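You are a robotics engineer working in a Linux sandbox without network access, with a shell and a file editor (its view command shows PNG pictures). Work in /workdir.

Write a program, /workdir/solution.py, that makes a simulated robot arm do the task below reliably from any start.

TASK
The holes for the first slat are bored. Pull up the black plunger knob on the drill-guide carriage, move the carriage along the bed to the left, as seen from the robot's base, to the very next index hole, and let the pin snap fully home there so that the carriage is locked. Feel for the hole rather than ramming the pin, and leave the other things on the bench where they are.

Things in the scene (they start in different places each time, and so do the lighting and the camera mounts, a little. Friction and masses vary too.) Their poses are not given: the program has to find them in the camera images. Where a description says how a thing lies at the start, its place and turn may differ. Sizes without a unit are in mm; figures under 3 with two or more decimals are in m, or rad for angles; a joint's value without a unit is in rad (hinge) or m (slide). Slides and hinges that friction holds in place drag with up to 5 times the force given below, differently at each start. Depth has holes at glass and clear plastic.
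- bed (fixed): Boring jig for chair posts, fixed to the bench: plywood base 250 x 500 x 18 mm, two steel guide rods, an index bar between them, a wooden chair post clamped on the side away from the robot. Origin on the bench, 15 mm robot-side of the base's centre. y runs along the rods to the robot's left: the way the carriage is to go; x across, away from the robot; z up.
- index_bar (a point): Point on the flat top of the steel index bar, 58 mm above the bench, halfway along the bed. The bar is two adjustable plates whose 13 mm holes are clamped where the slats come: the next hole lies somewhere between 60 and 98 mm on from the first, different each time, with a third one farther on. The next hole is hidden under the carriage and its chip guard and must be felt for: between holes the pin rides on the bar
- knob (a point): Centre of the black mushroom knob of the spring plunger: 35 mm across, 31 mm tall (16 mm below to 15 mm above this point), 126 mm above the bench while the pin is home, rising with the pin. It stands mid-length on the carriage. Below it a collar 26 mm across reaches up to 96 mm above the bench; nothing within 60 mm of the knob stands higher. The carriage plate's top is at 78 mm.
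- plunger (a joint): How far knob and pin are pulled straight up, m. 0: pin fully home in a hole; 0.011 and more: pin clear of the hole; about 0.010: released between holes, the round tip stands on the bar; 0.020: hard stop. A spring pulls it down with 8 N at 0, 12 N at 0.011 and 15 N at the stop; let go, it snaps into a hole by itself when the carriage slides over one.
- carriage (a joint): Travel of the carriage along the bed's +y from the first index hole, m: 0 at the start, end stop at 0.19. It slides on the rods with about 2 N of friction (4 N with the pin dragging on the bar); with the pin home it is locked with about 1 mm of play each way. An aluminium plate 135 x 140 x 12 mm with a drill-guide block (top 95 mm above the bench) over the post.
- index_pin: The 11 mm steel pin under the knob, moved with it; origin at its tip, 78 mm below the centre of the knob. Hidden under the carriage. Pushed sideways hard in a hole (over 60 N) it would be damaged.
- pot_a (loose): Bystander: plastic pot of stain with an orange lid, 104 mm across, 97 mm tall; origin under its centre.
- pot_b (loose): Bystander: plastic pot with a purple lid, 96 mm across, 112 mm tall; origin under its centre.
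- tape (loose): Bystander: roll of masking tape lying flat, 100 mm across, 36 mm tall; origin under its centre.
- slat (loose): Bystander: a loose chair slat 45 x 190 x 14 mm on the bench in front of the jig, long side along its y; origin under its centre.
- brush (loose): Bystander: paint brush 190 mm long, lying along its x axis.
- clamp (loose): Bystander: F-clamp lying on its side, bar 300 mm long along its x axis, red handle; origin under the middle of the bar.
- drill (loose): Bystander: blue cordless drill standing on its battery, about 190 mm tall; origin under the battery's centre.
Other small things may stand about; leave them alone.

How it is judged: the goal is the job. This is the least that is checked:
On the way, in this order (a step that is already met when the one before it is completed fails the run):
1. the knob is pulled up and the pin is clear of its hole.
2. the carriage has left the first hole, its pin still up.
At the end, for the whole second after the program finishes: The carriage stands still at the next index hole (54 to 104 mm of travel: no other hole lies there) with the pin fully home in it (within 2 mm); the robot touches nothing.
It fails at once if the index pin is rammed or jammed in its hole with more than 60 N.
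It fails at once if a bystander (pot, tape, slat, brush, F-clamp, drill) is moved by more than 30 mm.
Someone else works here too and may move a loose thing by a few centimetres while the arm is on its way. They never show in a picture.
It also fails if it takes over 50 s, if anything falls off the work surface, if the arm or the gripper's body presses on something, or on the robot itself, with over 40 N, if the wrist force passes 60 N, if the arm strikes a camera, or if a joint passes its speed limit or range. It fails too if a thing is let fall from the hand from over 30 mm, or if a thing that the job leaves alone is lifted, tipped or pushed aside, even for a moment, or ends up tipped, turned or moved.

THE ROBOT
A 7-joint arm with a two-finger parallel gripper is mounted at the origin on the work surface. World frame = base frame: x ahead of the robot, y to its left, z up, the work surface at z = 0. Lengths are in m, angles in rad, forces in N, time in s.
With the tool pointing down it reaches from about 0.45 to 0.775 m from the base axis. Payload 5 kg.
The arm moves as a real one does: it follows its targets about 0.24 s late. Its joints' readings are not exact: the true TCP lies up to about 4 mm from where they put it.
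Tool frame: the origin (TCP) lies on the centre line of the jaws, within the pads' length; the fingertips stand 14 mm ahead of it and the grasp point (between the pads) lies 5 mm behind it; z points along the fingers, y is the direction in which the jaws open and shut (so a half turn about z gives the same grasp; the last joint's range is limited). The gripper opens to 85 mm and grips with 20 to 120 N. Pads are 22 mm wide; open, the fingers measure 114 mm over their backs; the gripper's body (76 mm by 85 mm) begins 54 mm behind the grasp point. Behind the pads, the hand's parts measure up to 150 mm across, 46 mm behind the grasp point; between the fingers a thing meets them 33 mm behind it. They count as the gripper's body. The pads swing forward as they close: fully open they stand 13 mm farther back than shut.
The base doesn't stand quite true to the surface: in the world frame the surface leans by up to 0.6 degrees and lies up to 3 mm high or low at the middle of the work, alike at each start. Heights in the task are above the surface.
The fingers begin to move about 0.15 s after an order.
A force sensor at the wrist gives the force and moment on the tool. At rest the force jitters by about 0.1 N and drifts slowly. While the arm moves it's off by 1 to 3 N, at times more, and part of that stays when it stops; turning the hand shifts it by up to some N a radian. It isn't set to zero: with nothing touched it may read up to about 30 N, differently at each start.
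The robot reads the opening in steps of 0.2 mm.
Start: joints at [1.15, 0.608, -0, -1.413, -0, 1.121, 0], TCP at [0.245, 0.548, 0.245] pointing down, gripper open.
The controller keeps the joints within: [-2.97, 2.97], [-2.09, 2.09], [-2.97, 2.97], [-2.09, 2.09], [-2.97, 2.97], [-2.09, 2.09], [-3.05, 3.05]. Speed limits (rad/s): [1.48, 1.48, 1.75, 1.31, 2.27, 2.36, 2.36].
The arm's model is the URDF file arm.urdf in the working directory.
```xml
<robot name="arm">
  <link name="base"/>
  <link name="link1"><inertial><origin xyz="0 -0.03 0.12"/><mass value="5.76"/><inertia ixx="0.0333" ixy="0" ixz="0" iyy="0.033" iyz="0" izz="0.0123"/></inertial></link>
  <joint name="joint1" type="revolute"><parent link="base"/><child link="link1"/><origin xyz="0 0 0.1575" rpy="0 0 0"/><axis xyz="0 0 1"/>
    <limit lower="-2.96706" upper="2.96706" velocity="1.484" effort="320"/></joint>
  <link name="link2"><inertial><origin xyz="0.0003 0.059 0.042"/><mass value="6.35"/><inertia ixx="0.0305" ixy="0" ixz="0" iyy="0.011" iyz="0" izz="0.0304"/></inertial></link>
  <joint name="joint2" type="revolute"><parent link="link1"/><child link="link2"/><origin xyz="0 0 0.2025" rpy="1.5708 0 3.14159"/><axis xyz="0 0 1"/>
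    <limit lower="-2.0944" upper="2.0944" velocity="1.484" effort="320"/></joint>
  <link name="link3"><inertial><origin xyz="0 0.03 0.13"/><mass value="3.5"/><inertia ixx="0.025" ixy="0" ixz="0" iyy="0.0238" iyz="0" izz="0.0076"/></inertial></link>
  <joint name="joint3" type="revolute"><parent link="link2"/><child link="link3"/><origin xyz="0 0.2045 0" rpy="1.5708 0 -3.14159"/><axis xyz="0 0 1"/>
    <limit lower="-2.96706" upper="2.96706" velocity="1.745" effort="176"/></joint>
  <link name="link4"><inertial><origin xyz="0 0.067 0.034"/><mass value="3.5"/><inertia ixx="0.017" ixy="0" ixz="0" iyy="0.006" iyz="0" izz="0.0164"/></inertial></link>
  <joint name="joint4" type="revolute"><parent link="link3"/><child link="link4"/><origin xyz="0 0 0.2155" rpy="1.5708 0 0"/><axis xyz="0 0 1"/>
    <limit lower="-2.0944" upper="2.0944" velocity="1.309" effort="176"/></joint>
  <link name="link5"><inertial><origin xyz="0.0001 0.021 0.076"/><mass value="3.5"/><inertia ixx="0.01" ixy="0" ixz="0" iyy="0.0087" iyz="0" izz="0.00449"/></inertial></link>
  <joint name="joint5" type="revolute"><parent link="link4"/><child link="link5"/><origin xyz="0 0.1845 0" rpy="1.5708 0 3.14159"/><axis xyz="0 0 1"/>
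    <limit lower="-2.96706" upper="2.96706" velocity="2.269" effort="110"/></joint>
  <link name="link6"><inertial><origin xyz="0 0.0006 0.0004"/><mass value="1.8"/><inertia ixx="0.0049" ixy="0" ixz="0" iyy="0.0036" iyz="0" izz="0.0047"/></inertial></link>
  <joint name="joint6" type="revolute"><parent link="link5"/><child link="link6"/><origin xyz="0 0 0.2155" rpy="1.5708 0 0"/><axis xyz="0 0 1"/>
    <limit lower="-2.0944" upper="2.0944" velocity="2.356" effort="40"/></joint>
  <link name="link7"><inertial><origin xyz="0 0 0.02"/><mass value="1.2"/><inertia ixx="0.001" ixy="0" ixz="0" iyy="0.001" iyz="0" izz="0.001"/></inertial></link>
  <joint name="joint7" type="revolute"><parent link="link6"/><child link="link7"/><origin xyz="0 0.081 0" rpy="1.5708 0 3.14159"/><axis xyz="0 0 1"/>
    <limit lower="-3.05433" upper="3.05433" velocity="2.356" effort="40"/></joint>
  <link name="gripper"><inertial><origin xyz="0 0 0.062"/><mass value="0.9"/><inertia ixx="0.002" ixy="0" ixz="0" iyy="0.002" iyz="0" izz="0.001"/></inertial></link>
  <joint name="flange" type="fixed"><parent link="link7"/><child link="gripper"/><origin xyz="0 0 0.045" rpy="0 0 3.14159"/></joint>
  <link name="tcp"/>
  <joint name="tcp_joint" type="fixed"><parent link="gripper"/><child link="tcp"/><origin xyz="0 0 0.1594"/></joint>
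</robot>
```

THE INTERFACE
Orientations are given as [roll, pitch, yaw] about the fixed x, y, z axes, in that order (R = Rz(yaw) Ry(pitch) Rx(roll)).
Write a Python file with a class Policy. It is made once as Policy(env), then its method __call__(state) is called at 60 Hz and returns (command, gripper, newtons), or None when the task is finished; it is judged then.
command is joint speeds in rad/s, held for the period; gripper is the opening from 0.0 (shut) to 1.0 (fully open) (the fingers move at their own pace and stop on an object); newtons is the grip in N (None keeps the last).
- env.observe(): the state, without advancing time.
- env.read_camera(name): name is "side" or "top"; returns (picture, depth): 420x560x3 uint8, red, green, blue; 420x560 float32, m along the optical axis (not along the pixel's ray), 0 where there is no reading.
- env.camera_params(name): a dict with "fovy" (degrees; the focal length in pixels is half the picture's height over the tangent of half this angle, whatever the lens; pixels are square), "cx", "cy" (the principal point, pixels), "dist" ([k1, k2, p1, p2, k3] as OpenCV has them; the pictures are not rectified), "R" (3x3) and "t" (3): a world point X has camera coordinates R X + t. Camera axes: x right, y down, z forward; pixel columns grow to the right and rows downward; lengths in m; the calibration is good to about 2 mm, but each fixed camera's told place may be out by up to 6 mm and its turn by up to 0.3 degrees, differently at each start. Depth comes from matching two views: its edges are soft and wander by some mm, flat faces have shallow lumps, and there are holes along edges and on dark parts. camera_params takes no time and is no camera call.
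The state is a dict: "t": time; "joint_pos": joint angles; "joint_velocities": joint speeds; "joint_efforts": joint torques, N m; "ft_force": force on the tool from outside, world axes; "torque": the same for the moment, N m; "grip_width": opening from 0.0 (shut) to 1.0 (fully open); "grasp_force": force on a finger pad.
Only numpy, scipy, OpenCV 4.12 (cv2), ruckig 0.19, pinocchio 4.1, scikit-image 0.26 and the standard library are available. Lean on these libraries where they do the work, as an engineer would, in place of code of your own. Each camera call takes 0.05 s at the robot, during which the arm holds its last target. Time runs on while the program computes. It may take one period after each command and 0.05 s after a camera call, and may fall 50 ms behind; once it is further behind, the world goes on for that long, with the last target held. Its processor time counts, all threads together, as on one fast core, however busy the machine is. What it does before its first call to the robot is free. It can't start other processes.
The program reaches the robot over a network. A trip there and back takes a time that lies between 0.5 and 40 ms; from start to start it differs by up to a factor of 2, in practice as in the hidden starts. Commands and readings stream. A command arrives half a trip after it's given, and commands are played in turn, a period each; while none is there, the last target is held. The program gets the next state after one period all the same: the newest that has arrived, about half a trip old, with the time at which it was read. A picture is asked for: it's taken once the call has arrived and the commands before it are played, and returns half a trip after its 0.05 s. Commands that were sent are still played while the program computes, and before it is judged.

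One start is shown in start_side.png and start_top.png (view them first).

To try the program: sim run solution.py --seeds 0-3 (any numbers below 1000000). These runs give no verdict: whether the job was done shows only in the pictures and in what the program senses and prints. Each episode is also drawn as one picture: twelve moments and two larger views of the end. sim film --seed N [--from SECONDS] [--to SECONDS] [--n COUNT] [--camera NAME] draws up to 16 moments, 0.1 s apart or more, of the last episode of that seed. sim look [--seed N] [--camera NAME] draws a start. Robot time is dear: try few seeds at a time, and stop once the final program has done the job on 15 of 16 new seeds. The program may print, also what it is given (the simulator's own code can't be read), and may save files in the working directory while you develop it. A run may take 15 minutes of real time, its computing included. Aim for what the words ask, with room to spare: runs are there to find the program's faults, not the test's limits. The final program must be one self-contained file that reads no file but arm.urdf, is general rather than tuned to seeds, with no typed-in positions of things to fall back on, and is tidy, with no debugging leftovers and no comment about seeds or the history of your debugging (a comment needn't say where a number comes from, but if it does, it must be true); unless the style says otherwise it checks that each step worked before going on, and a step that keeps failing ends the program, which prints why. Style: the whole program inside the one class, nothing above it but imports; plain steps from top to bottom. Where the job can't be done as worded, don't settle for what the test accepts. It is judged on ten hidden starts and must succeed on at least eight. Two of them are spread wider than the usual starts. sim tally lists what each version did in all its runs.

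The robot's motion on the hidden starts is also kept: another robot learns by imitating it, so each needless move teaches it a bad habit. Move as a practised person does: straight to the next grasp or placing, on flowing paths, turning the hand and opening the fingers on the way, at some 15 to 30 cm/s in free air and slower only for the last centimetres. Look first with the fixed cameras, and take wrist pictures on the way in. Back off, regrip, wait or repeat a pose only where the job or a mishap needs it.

View /workdir/start_side.png

View /workdir/start_top.png

```bash
cd /workdir; ls -la; sim --help; sim run --help; sim look --help; sim film --help; nproc; python3 -c "import matplotlib; print(matplotlib.__version__)"
```

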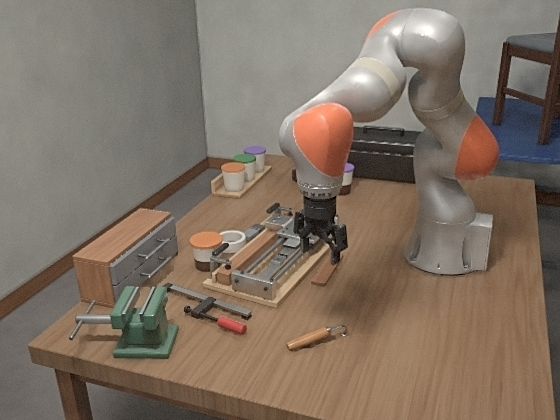

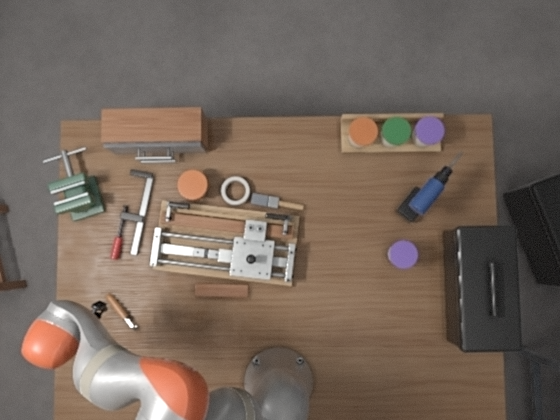

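```text
total 660
drwxr-xr-x  3 agent agent   4096 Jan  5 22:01 .
drwxr-xr-x 23 root  root    4096 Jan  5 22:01 ..
-rw-r--r--  1 agent agent   3293 Jan  1  1970 arm.urdf
drwxr-xr-x  2 agent agent   4096 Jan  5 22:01 pics
-rw-r--r--  1 agent agent 347018 Jan  1  1970 start_side.png
-rw-r--r--  1 agent agent 308750 Jan  1  1970 start_top.png
usage: sim [-h] {run,look,film,tally} ...

positional arguments:
  {run,look,film,tally}

options:
  -h, --help            show this help message and exit
usage: sim run [-h] [--seeds SEEDS] [--film] program

positional arguments:
  program

options:
  -h, --help     show this help message and exit
  --seeds SEEDS
  --film
usage: sim look [-h] [--seed SEED] [--camera CAMERA]

options:
  -h, --help       show this help message and exit
  --seed SEED
  --camera CAMERA
usage: sim film [-h] [--seed SEED] [--from START] [--to STOP] [--n N]
                [--camera CAMERA]

options:
  -h, --help       show this help message and exit
  --seed SEED
  --from START
  --to STOP
  --n N
  --camera CAMERA
4
Traceback (most recent call last):
  File "<string>", line 1, in <module>
    import matplotlib; print(matplotlib.__version__)
    ^^^^^^^^^^^^^^^^^
ModuleNotFoundError: No module named 'matplotlib'
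```

```bash
cd /workdir; mkdir -p data; cat > cap.py <<'E'
import numpy as np, pickle, os
class Policy:
    def __init__(s, env):
        s.env=env
    def __call__(s, st):
        d={'state':st}
        for n in ('top','side'):
            d[n]=[s.env.read_camera(n) for _ in range(3 if n=='top' else 1)]
            d[n+'_p']=s.env.camera_params(n)
        k='%08d'%(abs(hash(d['top_p']['t'][0].item() if hasattr(d['top_p']['t'][0],'item') else d['top_p']['t'][0]))%10**8)
        pickle.dump(d,open('data/%s.pkl'%k,'wb'))
        print(k); 
        return None
E
sim run cap.py --seeds 0-7; ls data pics
```

```text
seed 0: ran (1.56 s)
  peaks (forces smoothed over 0.04 s; joint_speed as a share of its limit): {'wrist_N': 0.04, 'joint_speed': 0.0}
  printed:
    54043192
seed 1: ran (1.55 s)
  peaks (forces smoothed over 0.04 s; joint_speed as a share of its limit): {'wrist_N': 0.04, 'joint_speed': 0.0}
  printed:
    89155141
seed 2: ran (1.54 s)
  peaks (forces smoothed over 0.04 s; joint_speed as a share of its limit): {'wrist_N': 0.04, 'joint_speed': 0.0}
  printed:
    31897472
seed 3: ran (1.55 s)
  peaks (forces smoothed over 0.04 s; joint_speed as a share of its limit): {'wrist_N': 0.04, 'joint_speed': 0.0}
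  printed:
    23173816
seed 4: ran (1.54 s)
  peaks (forces smoothed over 0.04 s; joint_speed as a share of its limit): {'wrist_N': 0.04, 'joint_speed': 0.0}
  printed:
    46757328
seed 5: ran (1.56 s)
  peaks (forces smoothed over 0.04 s; joint_speed as a share of its limit): {'wrist_N': 0.04, 'joint_speed': 0.0}
  printed:
    26632992
seed 6: ran (1.54 s)
  peaks (forces smoothed over 0.04 s; joint_speed as a share of its limit): {'wrist_N': 0.04, 'joint_speed': 0.0}
  printed:
    04960624
seed 7: ran (1.55 s)
  peaks (forces smoothed over 0.04 s; joint_speed as a share of its limit): {'wrist_N': 0.04, 'joint_speed': 0.0}
  printed:
    02580360
8 run
data:
02580360.pkl
04960624.pkl
23173816.pkl
26632992.pkl
31897472.pkl
46757328.pkl
54043192.pkl
89155141.pkl

pics:
```

```bash
cd /workdir/data; i=0; for k in 54043192 89155141 31897472 23173816 46757328 26632992 04960624 02580360; do mv $k.pkl s$i.pkl; i=$((i+1)); done; cd ..
cat > v.py <<'E'
import numpy as np, pickle, cv2
np.set_printoptions(precision=4,suppress=True)
def cloud(p,dep):
    h,w=dep.shape; f=h/2/np.tan(np.radians(p['fovy'])/2)
    K=np.array([[f,0,p['cx']],[0,f,p['cy']],[0,0,1]])
    uv=np.stack(np.meshgrid(np.arange(w),np.arange(h)),-1).reshape(-1,1,2).astype(float)
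    n=cv2.undistortPoints(uv,K,np.array(p['dist'],float)).reshape(h,w,2)
    c=np.dstack([n,np.ones((h,w))])*dep[...,None]
    return (c-np.array(p['t']))@np.array(p['R'])
if __name__=='__main__':
  rows=[]
  for i in range(8):
    d=pickle.load(open(f'data/s{i}.pkl','rb'))
    if i<2:
        print(d['state']);print(d['top_p'],d['side_p'])
        for n in('top_p','side_p'): print(-np.array(d[n]['R']).T@d[n]['t'])
    im,dep=d['top'][0]
    P=cloud(d['top_p'],dep)
    z=cv2.applyColorMap(np.clip(P[...,2]/0.16*255,0,255).astype(np.uint8),cv2.COLORMAP_TURBO); z[dep==0]=0
    rows.append(np.hstack([cv2.resize(a[150:330,110:370],None,fx=3,fy=3,interpolation=cv2.INTER_NEAREST) for a in (im[...,::-1],z)]))
  cv2.imwrite('a.png',np.vstack(rows[:3]))
  cv2.imwrite('b.png',np.vstack([np.hstack([pickle.load(open(f'data/s{i}.pkl','rb'))['top'][0][0][...,::-1] for i in r]) for r in ([0,1,2],[3,4,5],[6,7,7])]))
E
python3 v.py
```

View /workdir/a.png

View /workdir/b.png

```text
{'t': 0.0, 'joint_pos': array([ 1.15  ,  0.6078,  0.    , -1.4132,  0.    ,  1.1206,  0.    ]), 'joint_velocities': array([-0.0021, -0.0009, -0.0016,  0.0001,  0.001 ,  0.0041,  0.0006]), 'joint_efforts': array([  0.2557, -58.3703,  -0.3307,  23.8585,  -0.6327,   0.0013,
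         0.0201]), 'ft_force': array([  6.8751,  13.3556, -22.3796]), 'torque': array([ 0.3083, -0.3975, -0.144 ]), 'grasp_force': 0.0, 'grip_width': 0.9995316159250585}
{'fovy': 45.46333515021071, 'cx': 280.44316156506255, 'cy': 208.78286954850788, 'dist': array([-0.0185,  0.    ,  0.    ,  0.    ,  0.    ]), 'R': array([[-0.0073, -1.    , -0.0038],
       [-0.9969,  0.0076, -0.0789],
       [ 0.0789,  0.0032, -0.9969]]), 't': array([-0.0232,  0.5979,  1.7379])} {'fovy': 40.32511921260833, 'cx': 275.671509611349, 'cy': 210.23528946717056, 'dist': array([0.0326, 0.    , 0.    , 0.    , 0.    ]), 'R': array([[-0.9292, -0.3695,  0.0088],
       [-0.1522,  0.3609, -0.9201],
       [ 0.3368, -0.8563, -0.3916]]), 't': array([0.5395, 0.185 , 1.8169])}
[ 0.4588 -0.0334  1.7795]
[-0.0824  1.6884  0.8769]
{'t': 0.0, 'joint_pos': array([ 1.15  ,  0.6078,  0.    , -1.4132,  0.    ,  1.1206, -0.    ]), 'joint_velocities': array([-0.0018, -0.0001,  0.0025,  0.002 ,  0.0013,  0.0024,  0.0012]), 'joint_efforts': array([  0.2587, -58.3485,  -0.3202,  23.8845,  -0.6133,   0.0096,
         0.0198]), 'ft_force': array([  2.028 , -12.6313,  -5.7682]), 'torque': array([-0.1331,  0.0471, -0.1626]), 'grasp_force': 0.0, 'grip_width': 0.9995316159250585}
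{'fovy': 45.46333515021071, 'cx': 280.44316156506255, 'cy': 208.78286954850788, 'dist': array([-0.0185,  0.    ,  0.    ,  0.    ,  0.    ]), 'R': array([[-0.0201, -0.9998, -0.0085],
       [-0.9962,  0.0208, -0.0851],
       [ 0.0853,  0.0068, -0.9963]]), 't': array([0.0013, 0.5932, 1.7564])} {'fovy': 40.32511921260833, 'cx': 275.671509611349, 'cy': 210.23528946717056, 'dist': array([0.0326, 0.    , 0.    , 0.    , 0.    ]), 'R': array([[-0.9357, -0.3517, -0.029 ],
       [-0.114 ,  0.3791, -0.9183],
       [ 0.3339, -0.8559, -0.3948]]), 't': array([0.5471, 0.1636, 1.837 ])}
[ 0.4411 -0.0229  1.8005]
[-0.0829  1.7027  0.8914]
```

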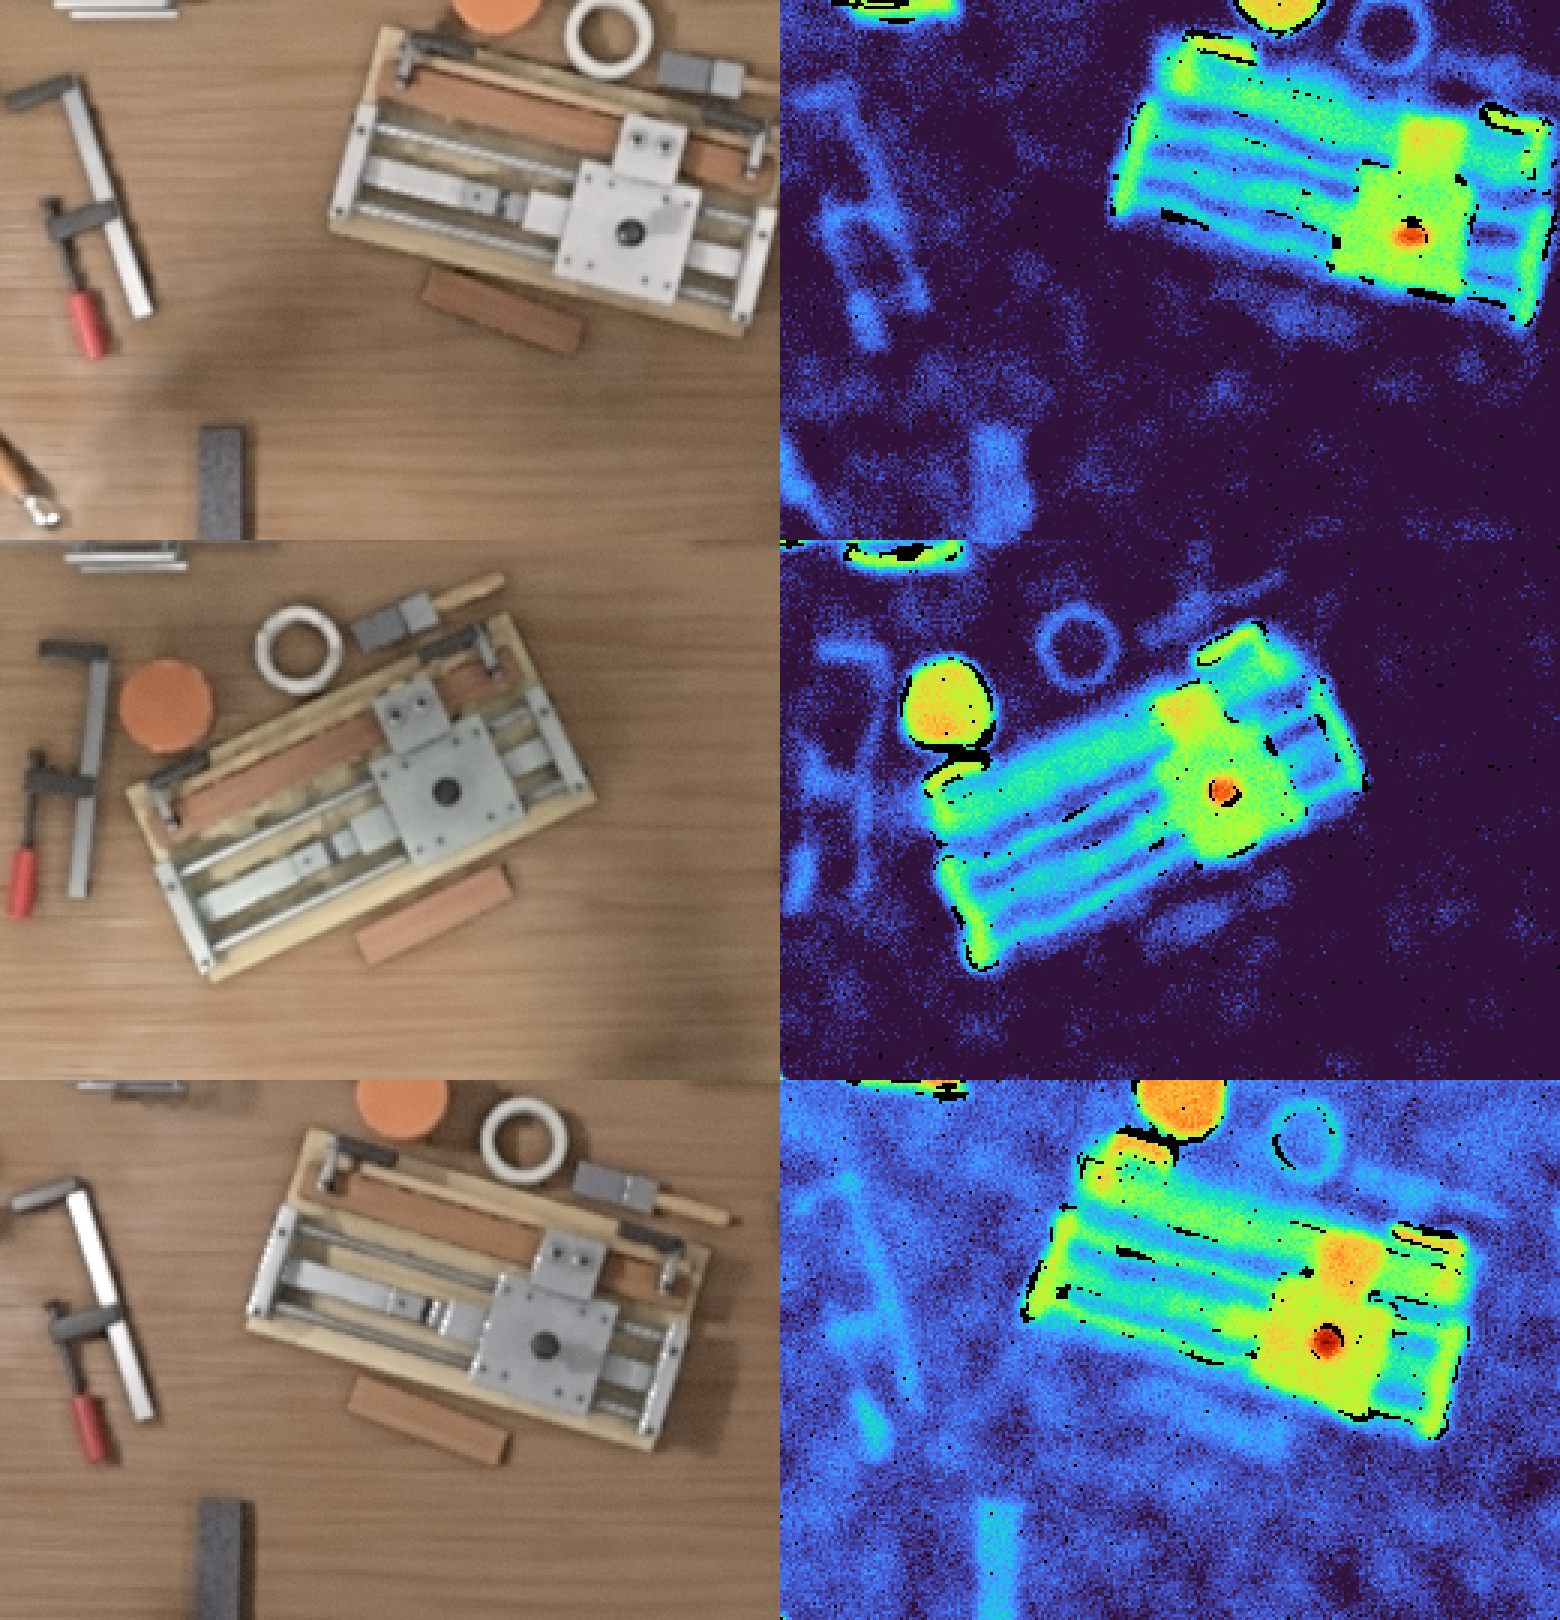

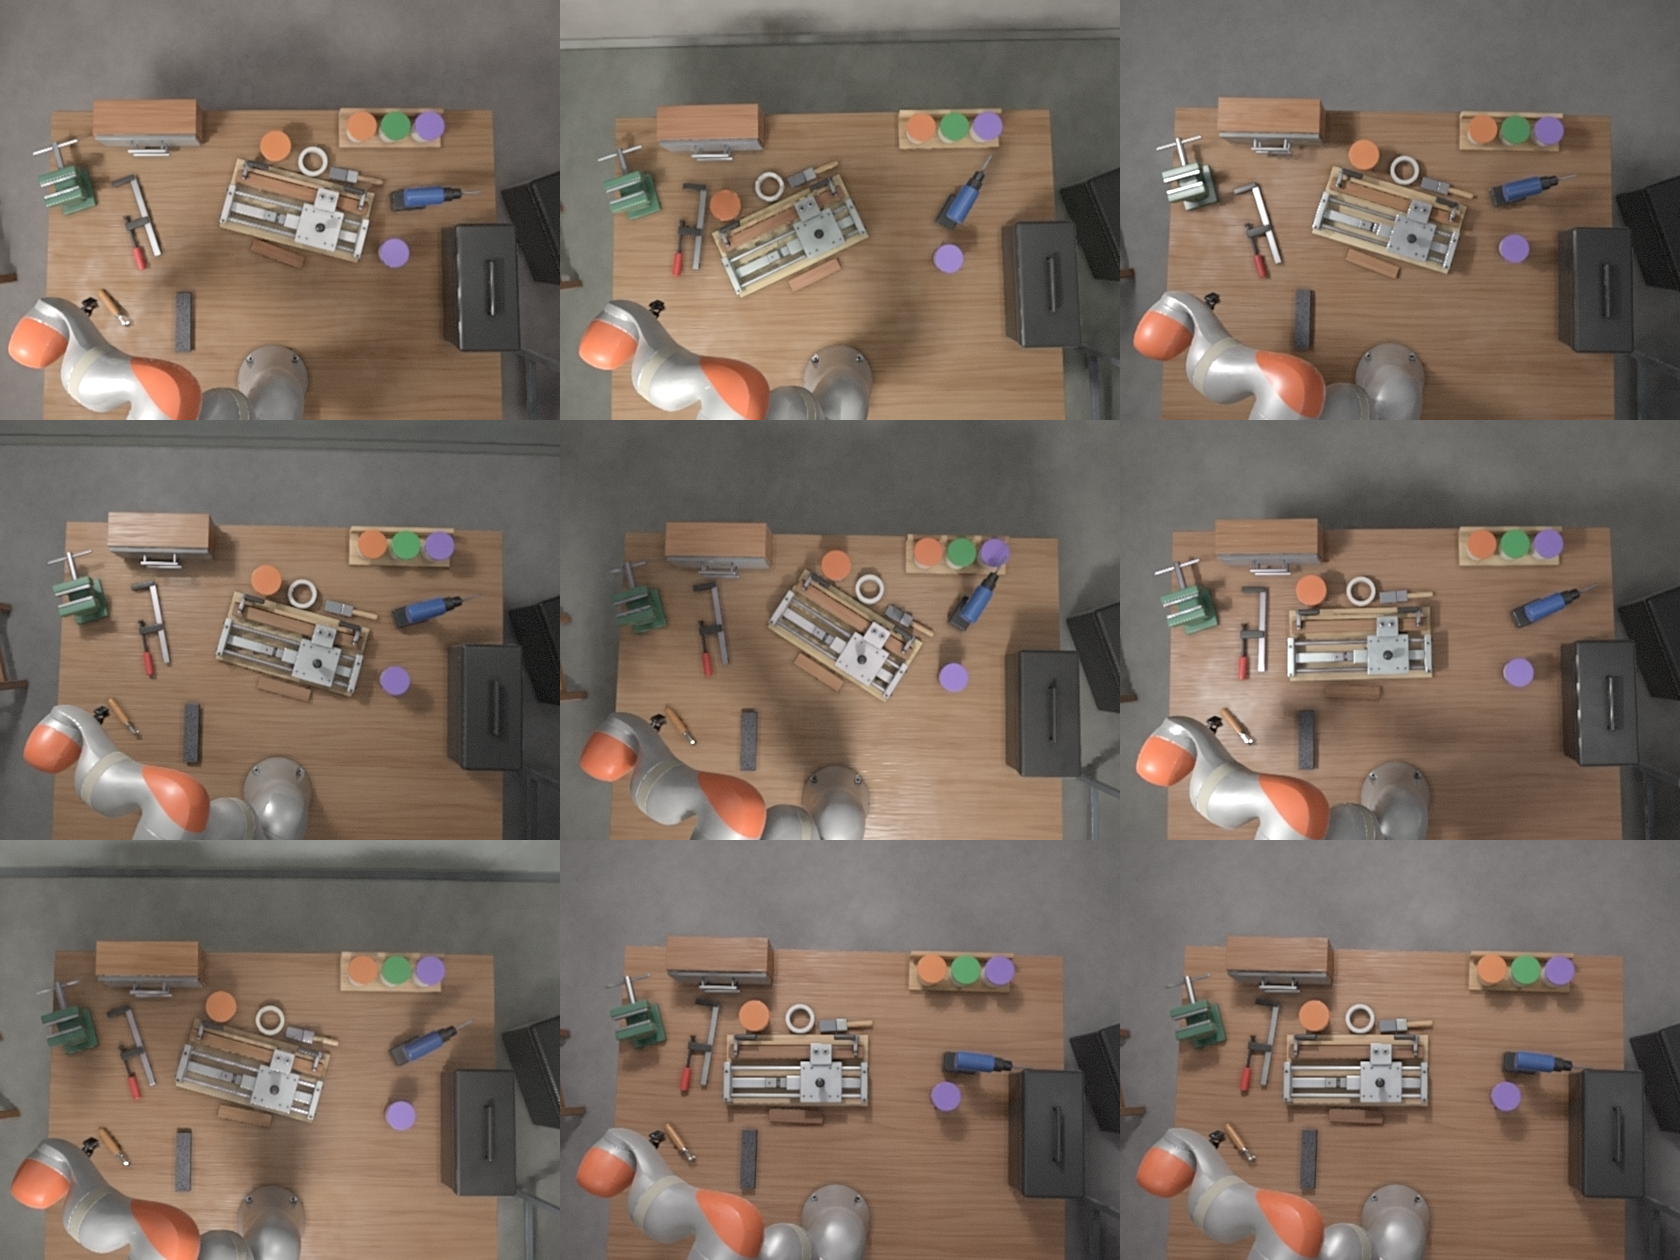

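```bash
cd /workdir; cat > v2.py <<'E'
from v import *
def proj(p,X):
    f=210/np.tan(np.radians(p['fovy'])/2)
    K=np.array([[f,0,p['cx']],[0,f,p['cy']],[0,0,1]])
    return cv2.projectPoints(X.reshape(-1,3),cv2.Rodrigues(p['R'])[0],p['t'],K,p['dist'])[0].reshape(X.shape[:-1]+(2,)).astype(np.float32)
def ortho(p,im,c,half,z,res):
    g=np.arange(half,-half,-res)
    X,Y=np.meshgrid(c[0]+g,c[1]+g,indexing='ij')
    return cv2.remap(im,proj(p,np.dstack([X,Y,X*0+z])),None,cv2.INTER_CUBIC)
if __name__=='__main__':
  D=[pickle.load(open(f'data/s{i}.pkl','rb')) for i in range(8)]
  T=[];Z=[];S=[]
  for d in D:
    im=np.mean([a[0] for a in d['top']],0).astype(np.uint8)
    o=ortho(d['top_p'],im[...,::-1].copy(),(0.03,0),0.16,0.02,0.0008)
    cv2.line(o,(200,0),(200,400),(0,255,0),1);cv2.line(o,(0,237),(400,237),(0,255,0),1)
    T.append(o)
    S.append(cv2.resize(d['side'][0][0][170:330,190:390,::-1],None,fx=2,fy=2,interpolation=cv2.INTER_CUBIC))
    print(np.std(d['top'][0][0].astype(float)-d['top'][1][0]), np.median(abs(d['top'][0][1]-d['top'][1][1])))
  cv2.imwrite('a.png',np.vstack([np.hstack(T[:4]),np.hstack(T[4:]),np.hstack(S[:4]),np.hstack(S[4:])]))
  for c,z in(((0.85,-0.4),0.08),((0.85,0.42),0.14),((0.3,-0.7),0.15)):
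    O=[ortho(d['top_p'],d['top'][0][0].mean(2).astype(np.float32),c,0.15,z,0.001) for d in D]
    s=np.array([cv2.phaseCorrelate(O[0].copy(),o.copy(),cv2.createHanningWindow(o.shape,cv2.CV_32F))[0] for o in O]); print((s-s.mean(0)).T.round(1))
E
python3 v2.py
```

View /workdir/a.png

```text
2.676432708940655 0.0059304833
2.67158099790825 0.0061757565
2.8764965601005783 0.0060861707
2.8794340936032485 0.006134808
2.7764172027270284 0.0063098073
2.849027782207968 0.0060964823
2.7323896732346604 0.0061843395
2.73625852611434 0.0060045123
[[ -0.9 -12.9  -1.9   5.3   1.6   1.    7.4   0.5]
 [ -3.6   3.8 -10.2  -0.7   6.4   5.5   3.   -4.1]]
[[ -1.1 -10.8  -5.9   5.1   3.9   1.5   4.5   2.8]
 [ -5.    6.  -10.   -0.9   5.1  -0.6   4.6   1. ]]
[[ -3.4 -13.2   4.    6.1  -2.5  -3.1   9.1   3. ]
 [  0.    7.9  -1.9   4.3   9.1 -23.8   6.3  -2. ]]
```

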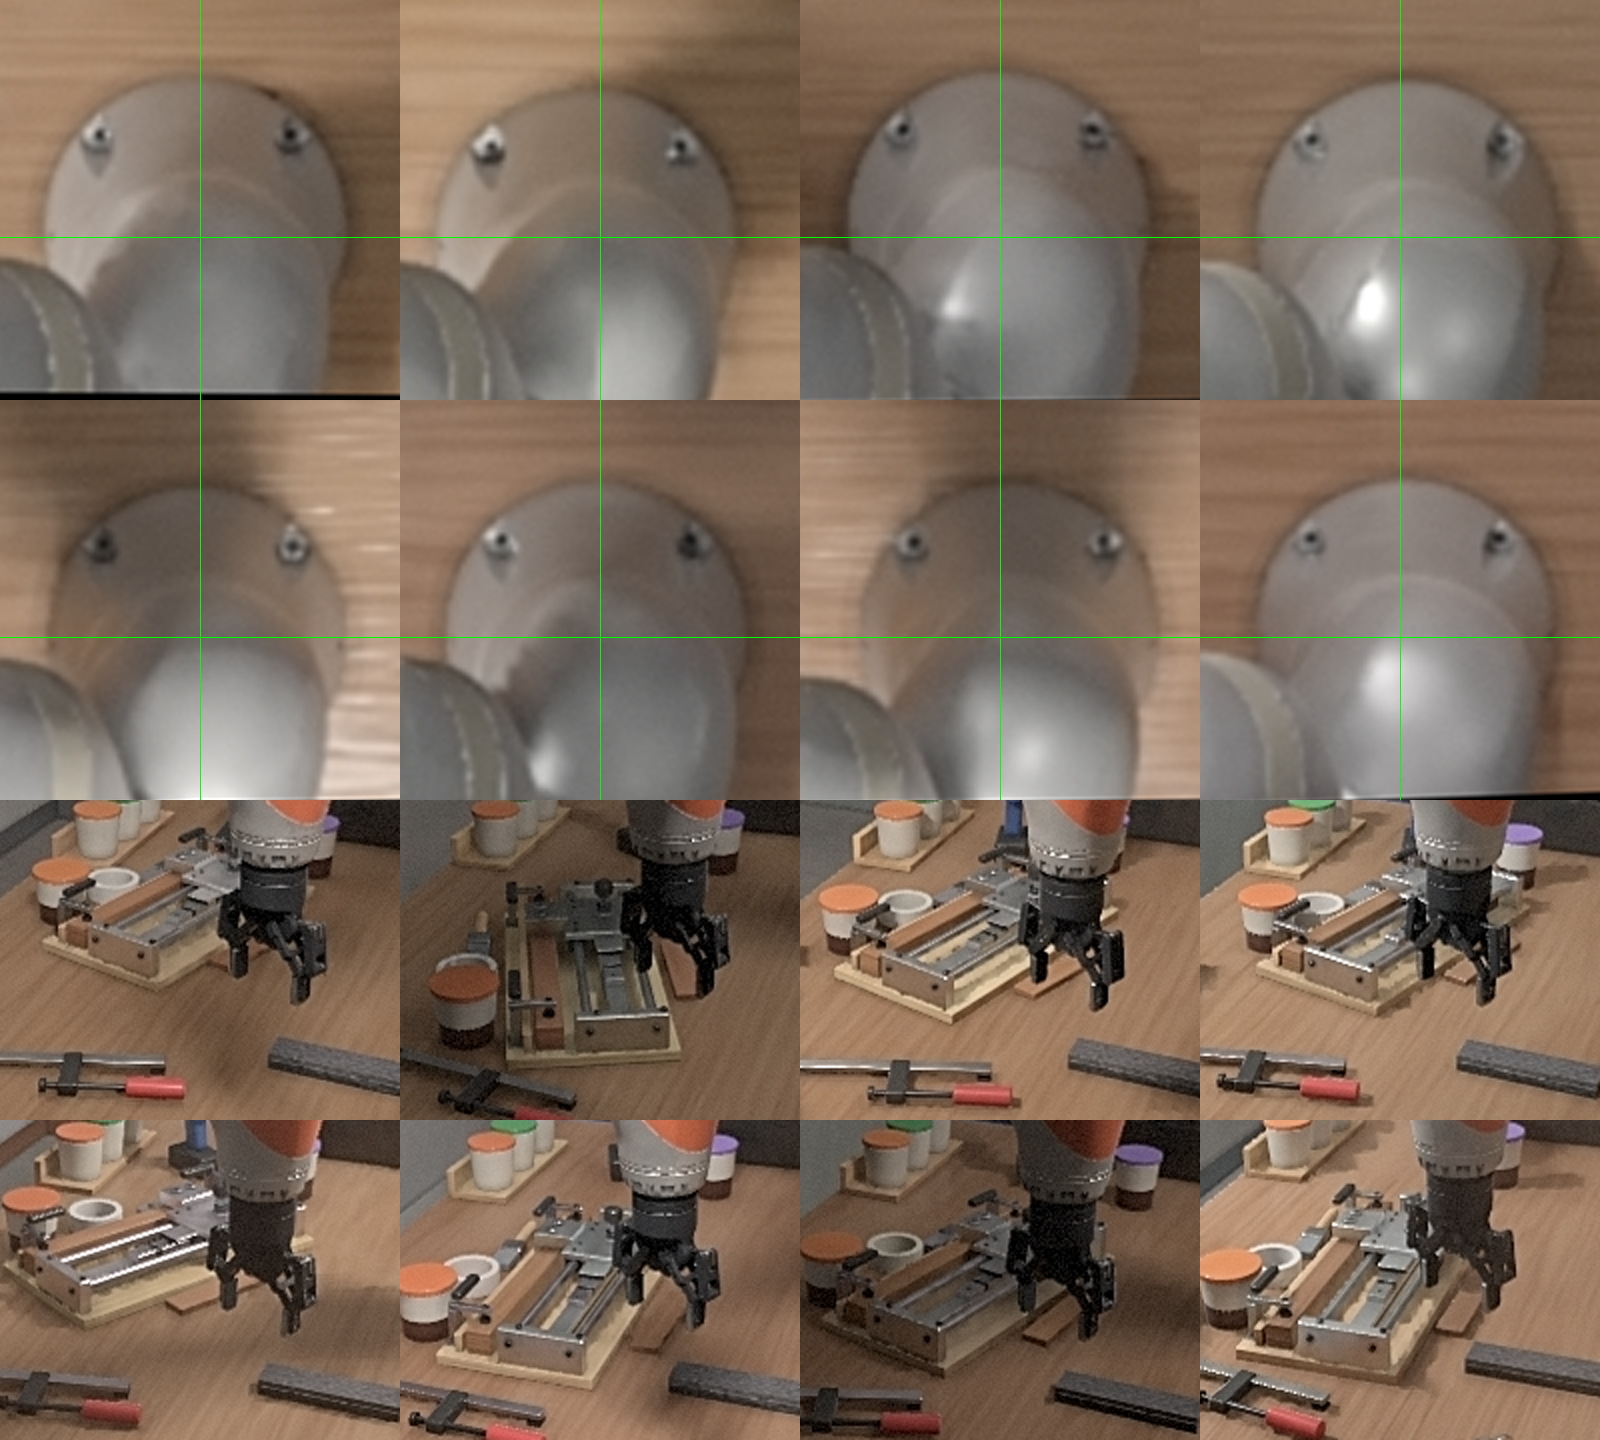

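```bash
cd /workdir; cat > solution.py <<'E'
import cv2
import numpy as np
import pinocchio as pin
from ruckig import InputParameter, Ruckig, Trajectory
from scipy import ndimage
from scipy.interpolate import BSpline


class Policy:
    DT = 1 / 60
    LAG = 0.24
    OPENING = 0.085
    BOLTS = np.array([[0.076, 0.076], [0.076, -0.076]])
    BOLT_Z = 0.025
    KNOB_Z = 0.126
    PLATE_Z = 0.078
    BAR_Z = 0.058

    class Failure(Exception):
        pass

    def __init__(self, env):
        cv2.setNumThreads(1)
        self.env = env
        self.model = pin.buildModelFromUrdf("arm.urdf")
        self.data = self.model.createData()
        self.tcp_frame = self.model.getFrameId("tcp")
        cam = env.camera_params("top")
        focal = 210 / np.tan(np.radians(cam["fovy"]) / 2)
        self.K = np.array([[focal, 0, cam["cx"]], [0, focal, cam["cy"]], [0, 0, 1]])
        self.dist, self.R, self.t = (np.array(cam[k], float) for k in ("dist", "R", "t"))
        pixels = np.dstack(np.meshgrid(np.arange(560.0), np.arange(420.0)))
        rays = cv2.undistortPoints(pixels.reshape(-1, 1, 2), self.K, self.dist).reshape(420, 560, 2)
        self.rays = np.dstack([rays, np.ones((420, 560))]) @ self.R
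        self.eye = -self.R.T @ self.t

    def plan_view(self, image, corner, size, z, step, yaw=0.0):
        """Resample a camera image on a level grid at height z; rows run along x, columns along y."""
        axes = pin.rpy.rpyToMatrix(0, 0, yaw) * step
        to_camera = self.R @ np.column_stack([axes[:, 1], axes[:, 0], [*corner, z] - self.eye])
        shape = round(size[1] / step) + 1, round(size[0] / step) + 1
        maps = cv2.initUndistortRectifyMap(self.K, self.dist, np.linalg.inv(to_camera), np.eye(3), shape, cv2.CV_32FC1)
        return cv2.remap(image, *maps, cv2.INTER_LINEAR)

    def heights(self, depth):
        valid = depth > 0
        points = self.eye + self.rays * depth[..., None]
        x, y, z = points[::4, ::4][valid[::4, ::4]].T
        near = (x > 0.15) & (x < 0.85) & (abs(y) < 0.6) & (abs(z) < 0.06)
        A, z = np.column_stack([x, y, np.ones_like(x)])[near], z[near]
        plane = np.array([0, 0, np.median(z)])
        for band in (0.02, 0.012, 0.008):
            bench = abs(z - A @ plane) < band
            plane = np.linalg.lstsq(A[bench], z[bench], rcond=None)[0]
        height = (points[..., 2] - points[..., :2] @ plane[:2] - plane[2]) * valid
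        weight = cv2.GaussianBlur(valid.astype(np.float32), (0, 0), 1.0)
        return cv2.GaussianBlur(height.astype(np.float32), (0, 0), 1.0) / np.maximum(weight, 1e-6)

    def find_knob(self, shade, height):
        corner, step = np.array([0.25, -0.55]), 0.004
        dark, tall = (self.plan_view(im, corner, (0.65, 1.1), self.KNOB_Z, step) for im in (shade, height))
        radius = np.hypot(*np.mgrid[-13:14, -13:14]) * step
        disc, ring = (m / m.sum() for m in (radius < 0.015, (radius > 0.026) & (radius < 0.05)))
        on_plate = cv2.filter2D((abs(tall - self.PLATE_Z) < 0.015).astype(np.float32), -1, ring)
        contrast = cv2.filter2D(dark, -1, ring - disc) * (on_plate > 0.7)
        best = np.unravel_index(contrast.argmax(), contrast.shape)
        self.dbg = [contrast[best], on_plate[best]]
        c2=contrast.copy(); c2[best[0]-10:best[0]+10,best[1]-10:best[1]+10]=0; self.dbg.append(c2.max())
        rough = corner + np.array(best) * step
        patch = self.plan_view(shade, rough - 0.035, (0.07, 0.07), self.KNOB_Z + 0.003, 0.0005)
        radius = np.hypot(*np.mgrid[-46:47, -46:47]) * 0.0005
        inner, outer = (m / m.sum() for m in (abs(radius - 0.015) < 0.002, abs(radius - 0.020) < 0.002))
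        rim = cv2.filter2D(np.exp(patch), -1, outer - inner)[50:91, 50:91]
        return rough - 0.01 + 0.0005 * np.array(ndimage.maximum_position(rim))

    def find_yaw(self, shade, height, knob):
        def strip(image, yaw, corner, size, step):
            turn = pin.rpy.rpyToMatrix(0, 0, yaw)[:2, :2]
            return self.plan_view(image, knob + turn @ corner, size, self.BAR_Z, step, yaw)
        def raised(yaw):
            return np.mean(abs(strip(height, yaw, (-0.06, 0.08), (0.12, 0.22), 0.005) - 0.045) < 0.03)
        def sharpness(yaw):
            profile = strip(shade, yaw, (-0.09, -0.12), (0.23, 0.42), 0.002).mean(axis=1)
            return np.sum(ndimage.gaussian_filter1d(profile, 1.0, order=1) ** 2)
        yaws = np.radians(np.arange(-85, 86, 2.5))
        cover = np.array([raised(a) for a in yaws])
        yaw = yaws[cover.argmax()]
        self.dbg += [cover.max(), np.degrees(yaw)]
        for span in (12, 1):
            yaw = max(yaw + np.radians(np.linspace(-span, span, 21)), key=sharpness)
        return yaw

    def camera_shift(self, shade):
        spots = []
        for bolt in self.BOLTS:
            patch = self.plan_view(shade, bolt - 0.035, (0.07, 0.07), self.BOLT_Z, 0.0005)
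            spots.append((cv2.GaussianBlur(patch, (0, 0), 3) - cv2.GaussianBlur(patch, (0, 0), 8))[26:-26, 26:-26])
        both = np.sqrt(np.prod(np.maximum(spots, 0), axis=0))
        best = ndimage.maximum_position(both)
        b2=both.copy(); b2[max(best[0]-10,0):best[0]+10,max(best[1]-10,0):best[1]+10]=0
        self.dbg += [both.max(), b2.max()]
        self.ind=[np.array(ndimage.maximum_position(s))*.5-22 for s in spots]
        return 0.0005 * np.array(best) - 0.022
E
cat > t.py <<'E'
import pickle,time,glob,numpy as np,cv2
from solution import Policy
np.set_printoptions(precision=3,suppress=True,linewidth=200)
O=[];SH=[]
for f in sorted(glob.glob('data/s*.pkl')):
    d=pickle.load(open(f,'rb'))
    class E:
        def camera_params(s,n): return d[n+'_p']
    p=Policy(E()); t=time.time()
    im,dep=d['top'][0]
    sh=np.log(im.astype(np.float32).mean(2)+5); h=p.heights(dep)
    k=p.find_knob(sh,h); y=p.find_yaw(sh,h,k); s=p.camera_shift(sh); SH.append(s)
    print(k,np.degrees(y).round(2),s*1e3,p.ind,np.array(p.dbg),round(time.time()-t,3))
    R=np.array([[np.cos(y),-np.sin(y)],[np.sin(y),np.cos(y)]])
    o=p.plan_view(im[...,::-1].copy(),k+R@[-.12,-.2],(.32,.6),.129,.001,y)
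    cv2.circle(o,(200,120),18,(0,255,0)); cv2.line(o,(0,70),(600,70),(0,0,255)); O.append(o)
print(np.mean(SH,0)*1e3)
cv2.imwrite('a.png',np.vstack([np.hstack(O[i:i+2]) for i in range(0,8,2)]))
E
python3 t.py
```

View /workdir/a.png

```text
[ 0.527 -0.157] -19.5 [ 8.  12.5] [array([10., 12.]), array([ 6.5, -5.5])] [  0.865   1.     -0.      0.996 -32.5     0.145   0.134] 0.039
[0.503 0.063] 20.5 [-6.5 18.5] [array([-4.5, 19. ]), array([-7. , 18.5])] [0.899 1.    0.    0.986 7.5   0.204 0.155] 0.029
[ 0.495 -0.064] -16.0 [19.5  5. ] [array([19. ,  6.5]), array([4. , 1.5])] [  0.773   1.     -0.      0.987 -17.5     0.156   0.1  ] 0.03
[ 0.458 -0.129] -23.2 [-2.5 -9.5] [array([11.5, -2. ]), array([ 10. , -10.5])] [  0.828   1.     -0.      1.    -32.5     0.082   0.076] 0.033
[ 0.488 -0.082] -40.5 [-3.5  9.5] [array([ 0., 12.]), array([-8. , -2.5])] [  0.902   0.989   0.152   0.991 -52.5     0.096   0.086] 0.03
[0.492 0.021] 0.5 [ 1.  -5.5] [array([ 7., 11.]), array([13.,  1.])] [  0.79    1.      0.171   1.    -12.5     0.132   0.122] 0.031
[ 0.457 -0.014] -14.7 [-3.  0.] [array([-3. ,  0.5]), array([  2.5, -15. ])] [  0.707   1.      0.084   0.996 -17.5     0.142   0.118] 0.029
[0.472 0.059] 1.5 [14.  -3.5] [array([12. , -0.5]), array([14. , -4.5])] [ 0.86   1.     0.014  0.993 -2.5    0.151  0.086] 0.03
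[3.375 3.375]
```

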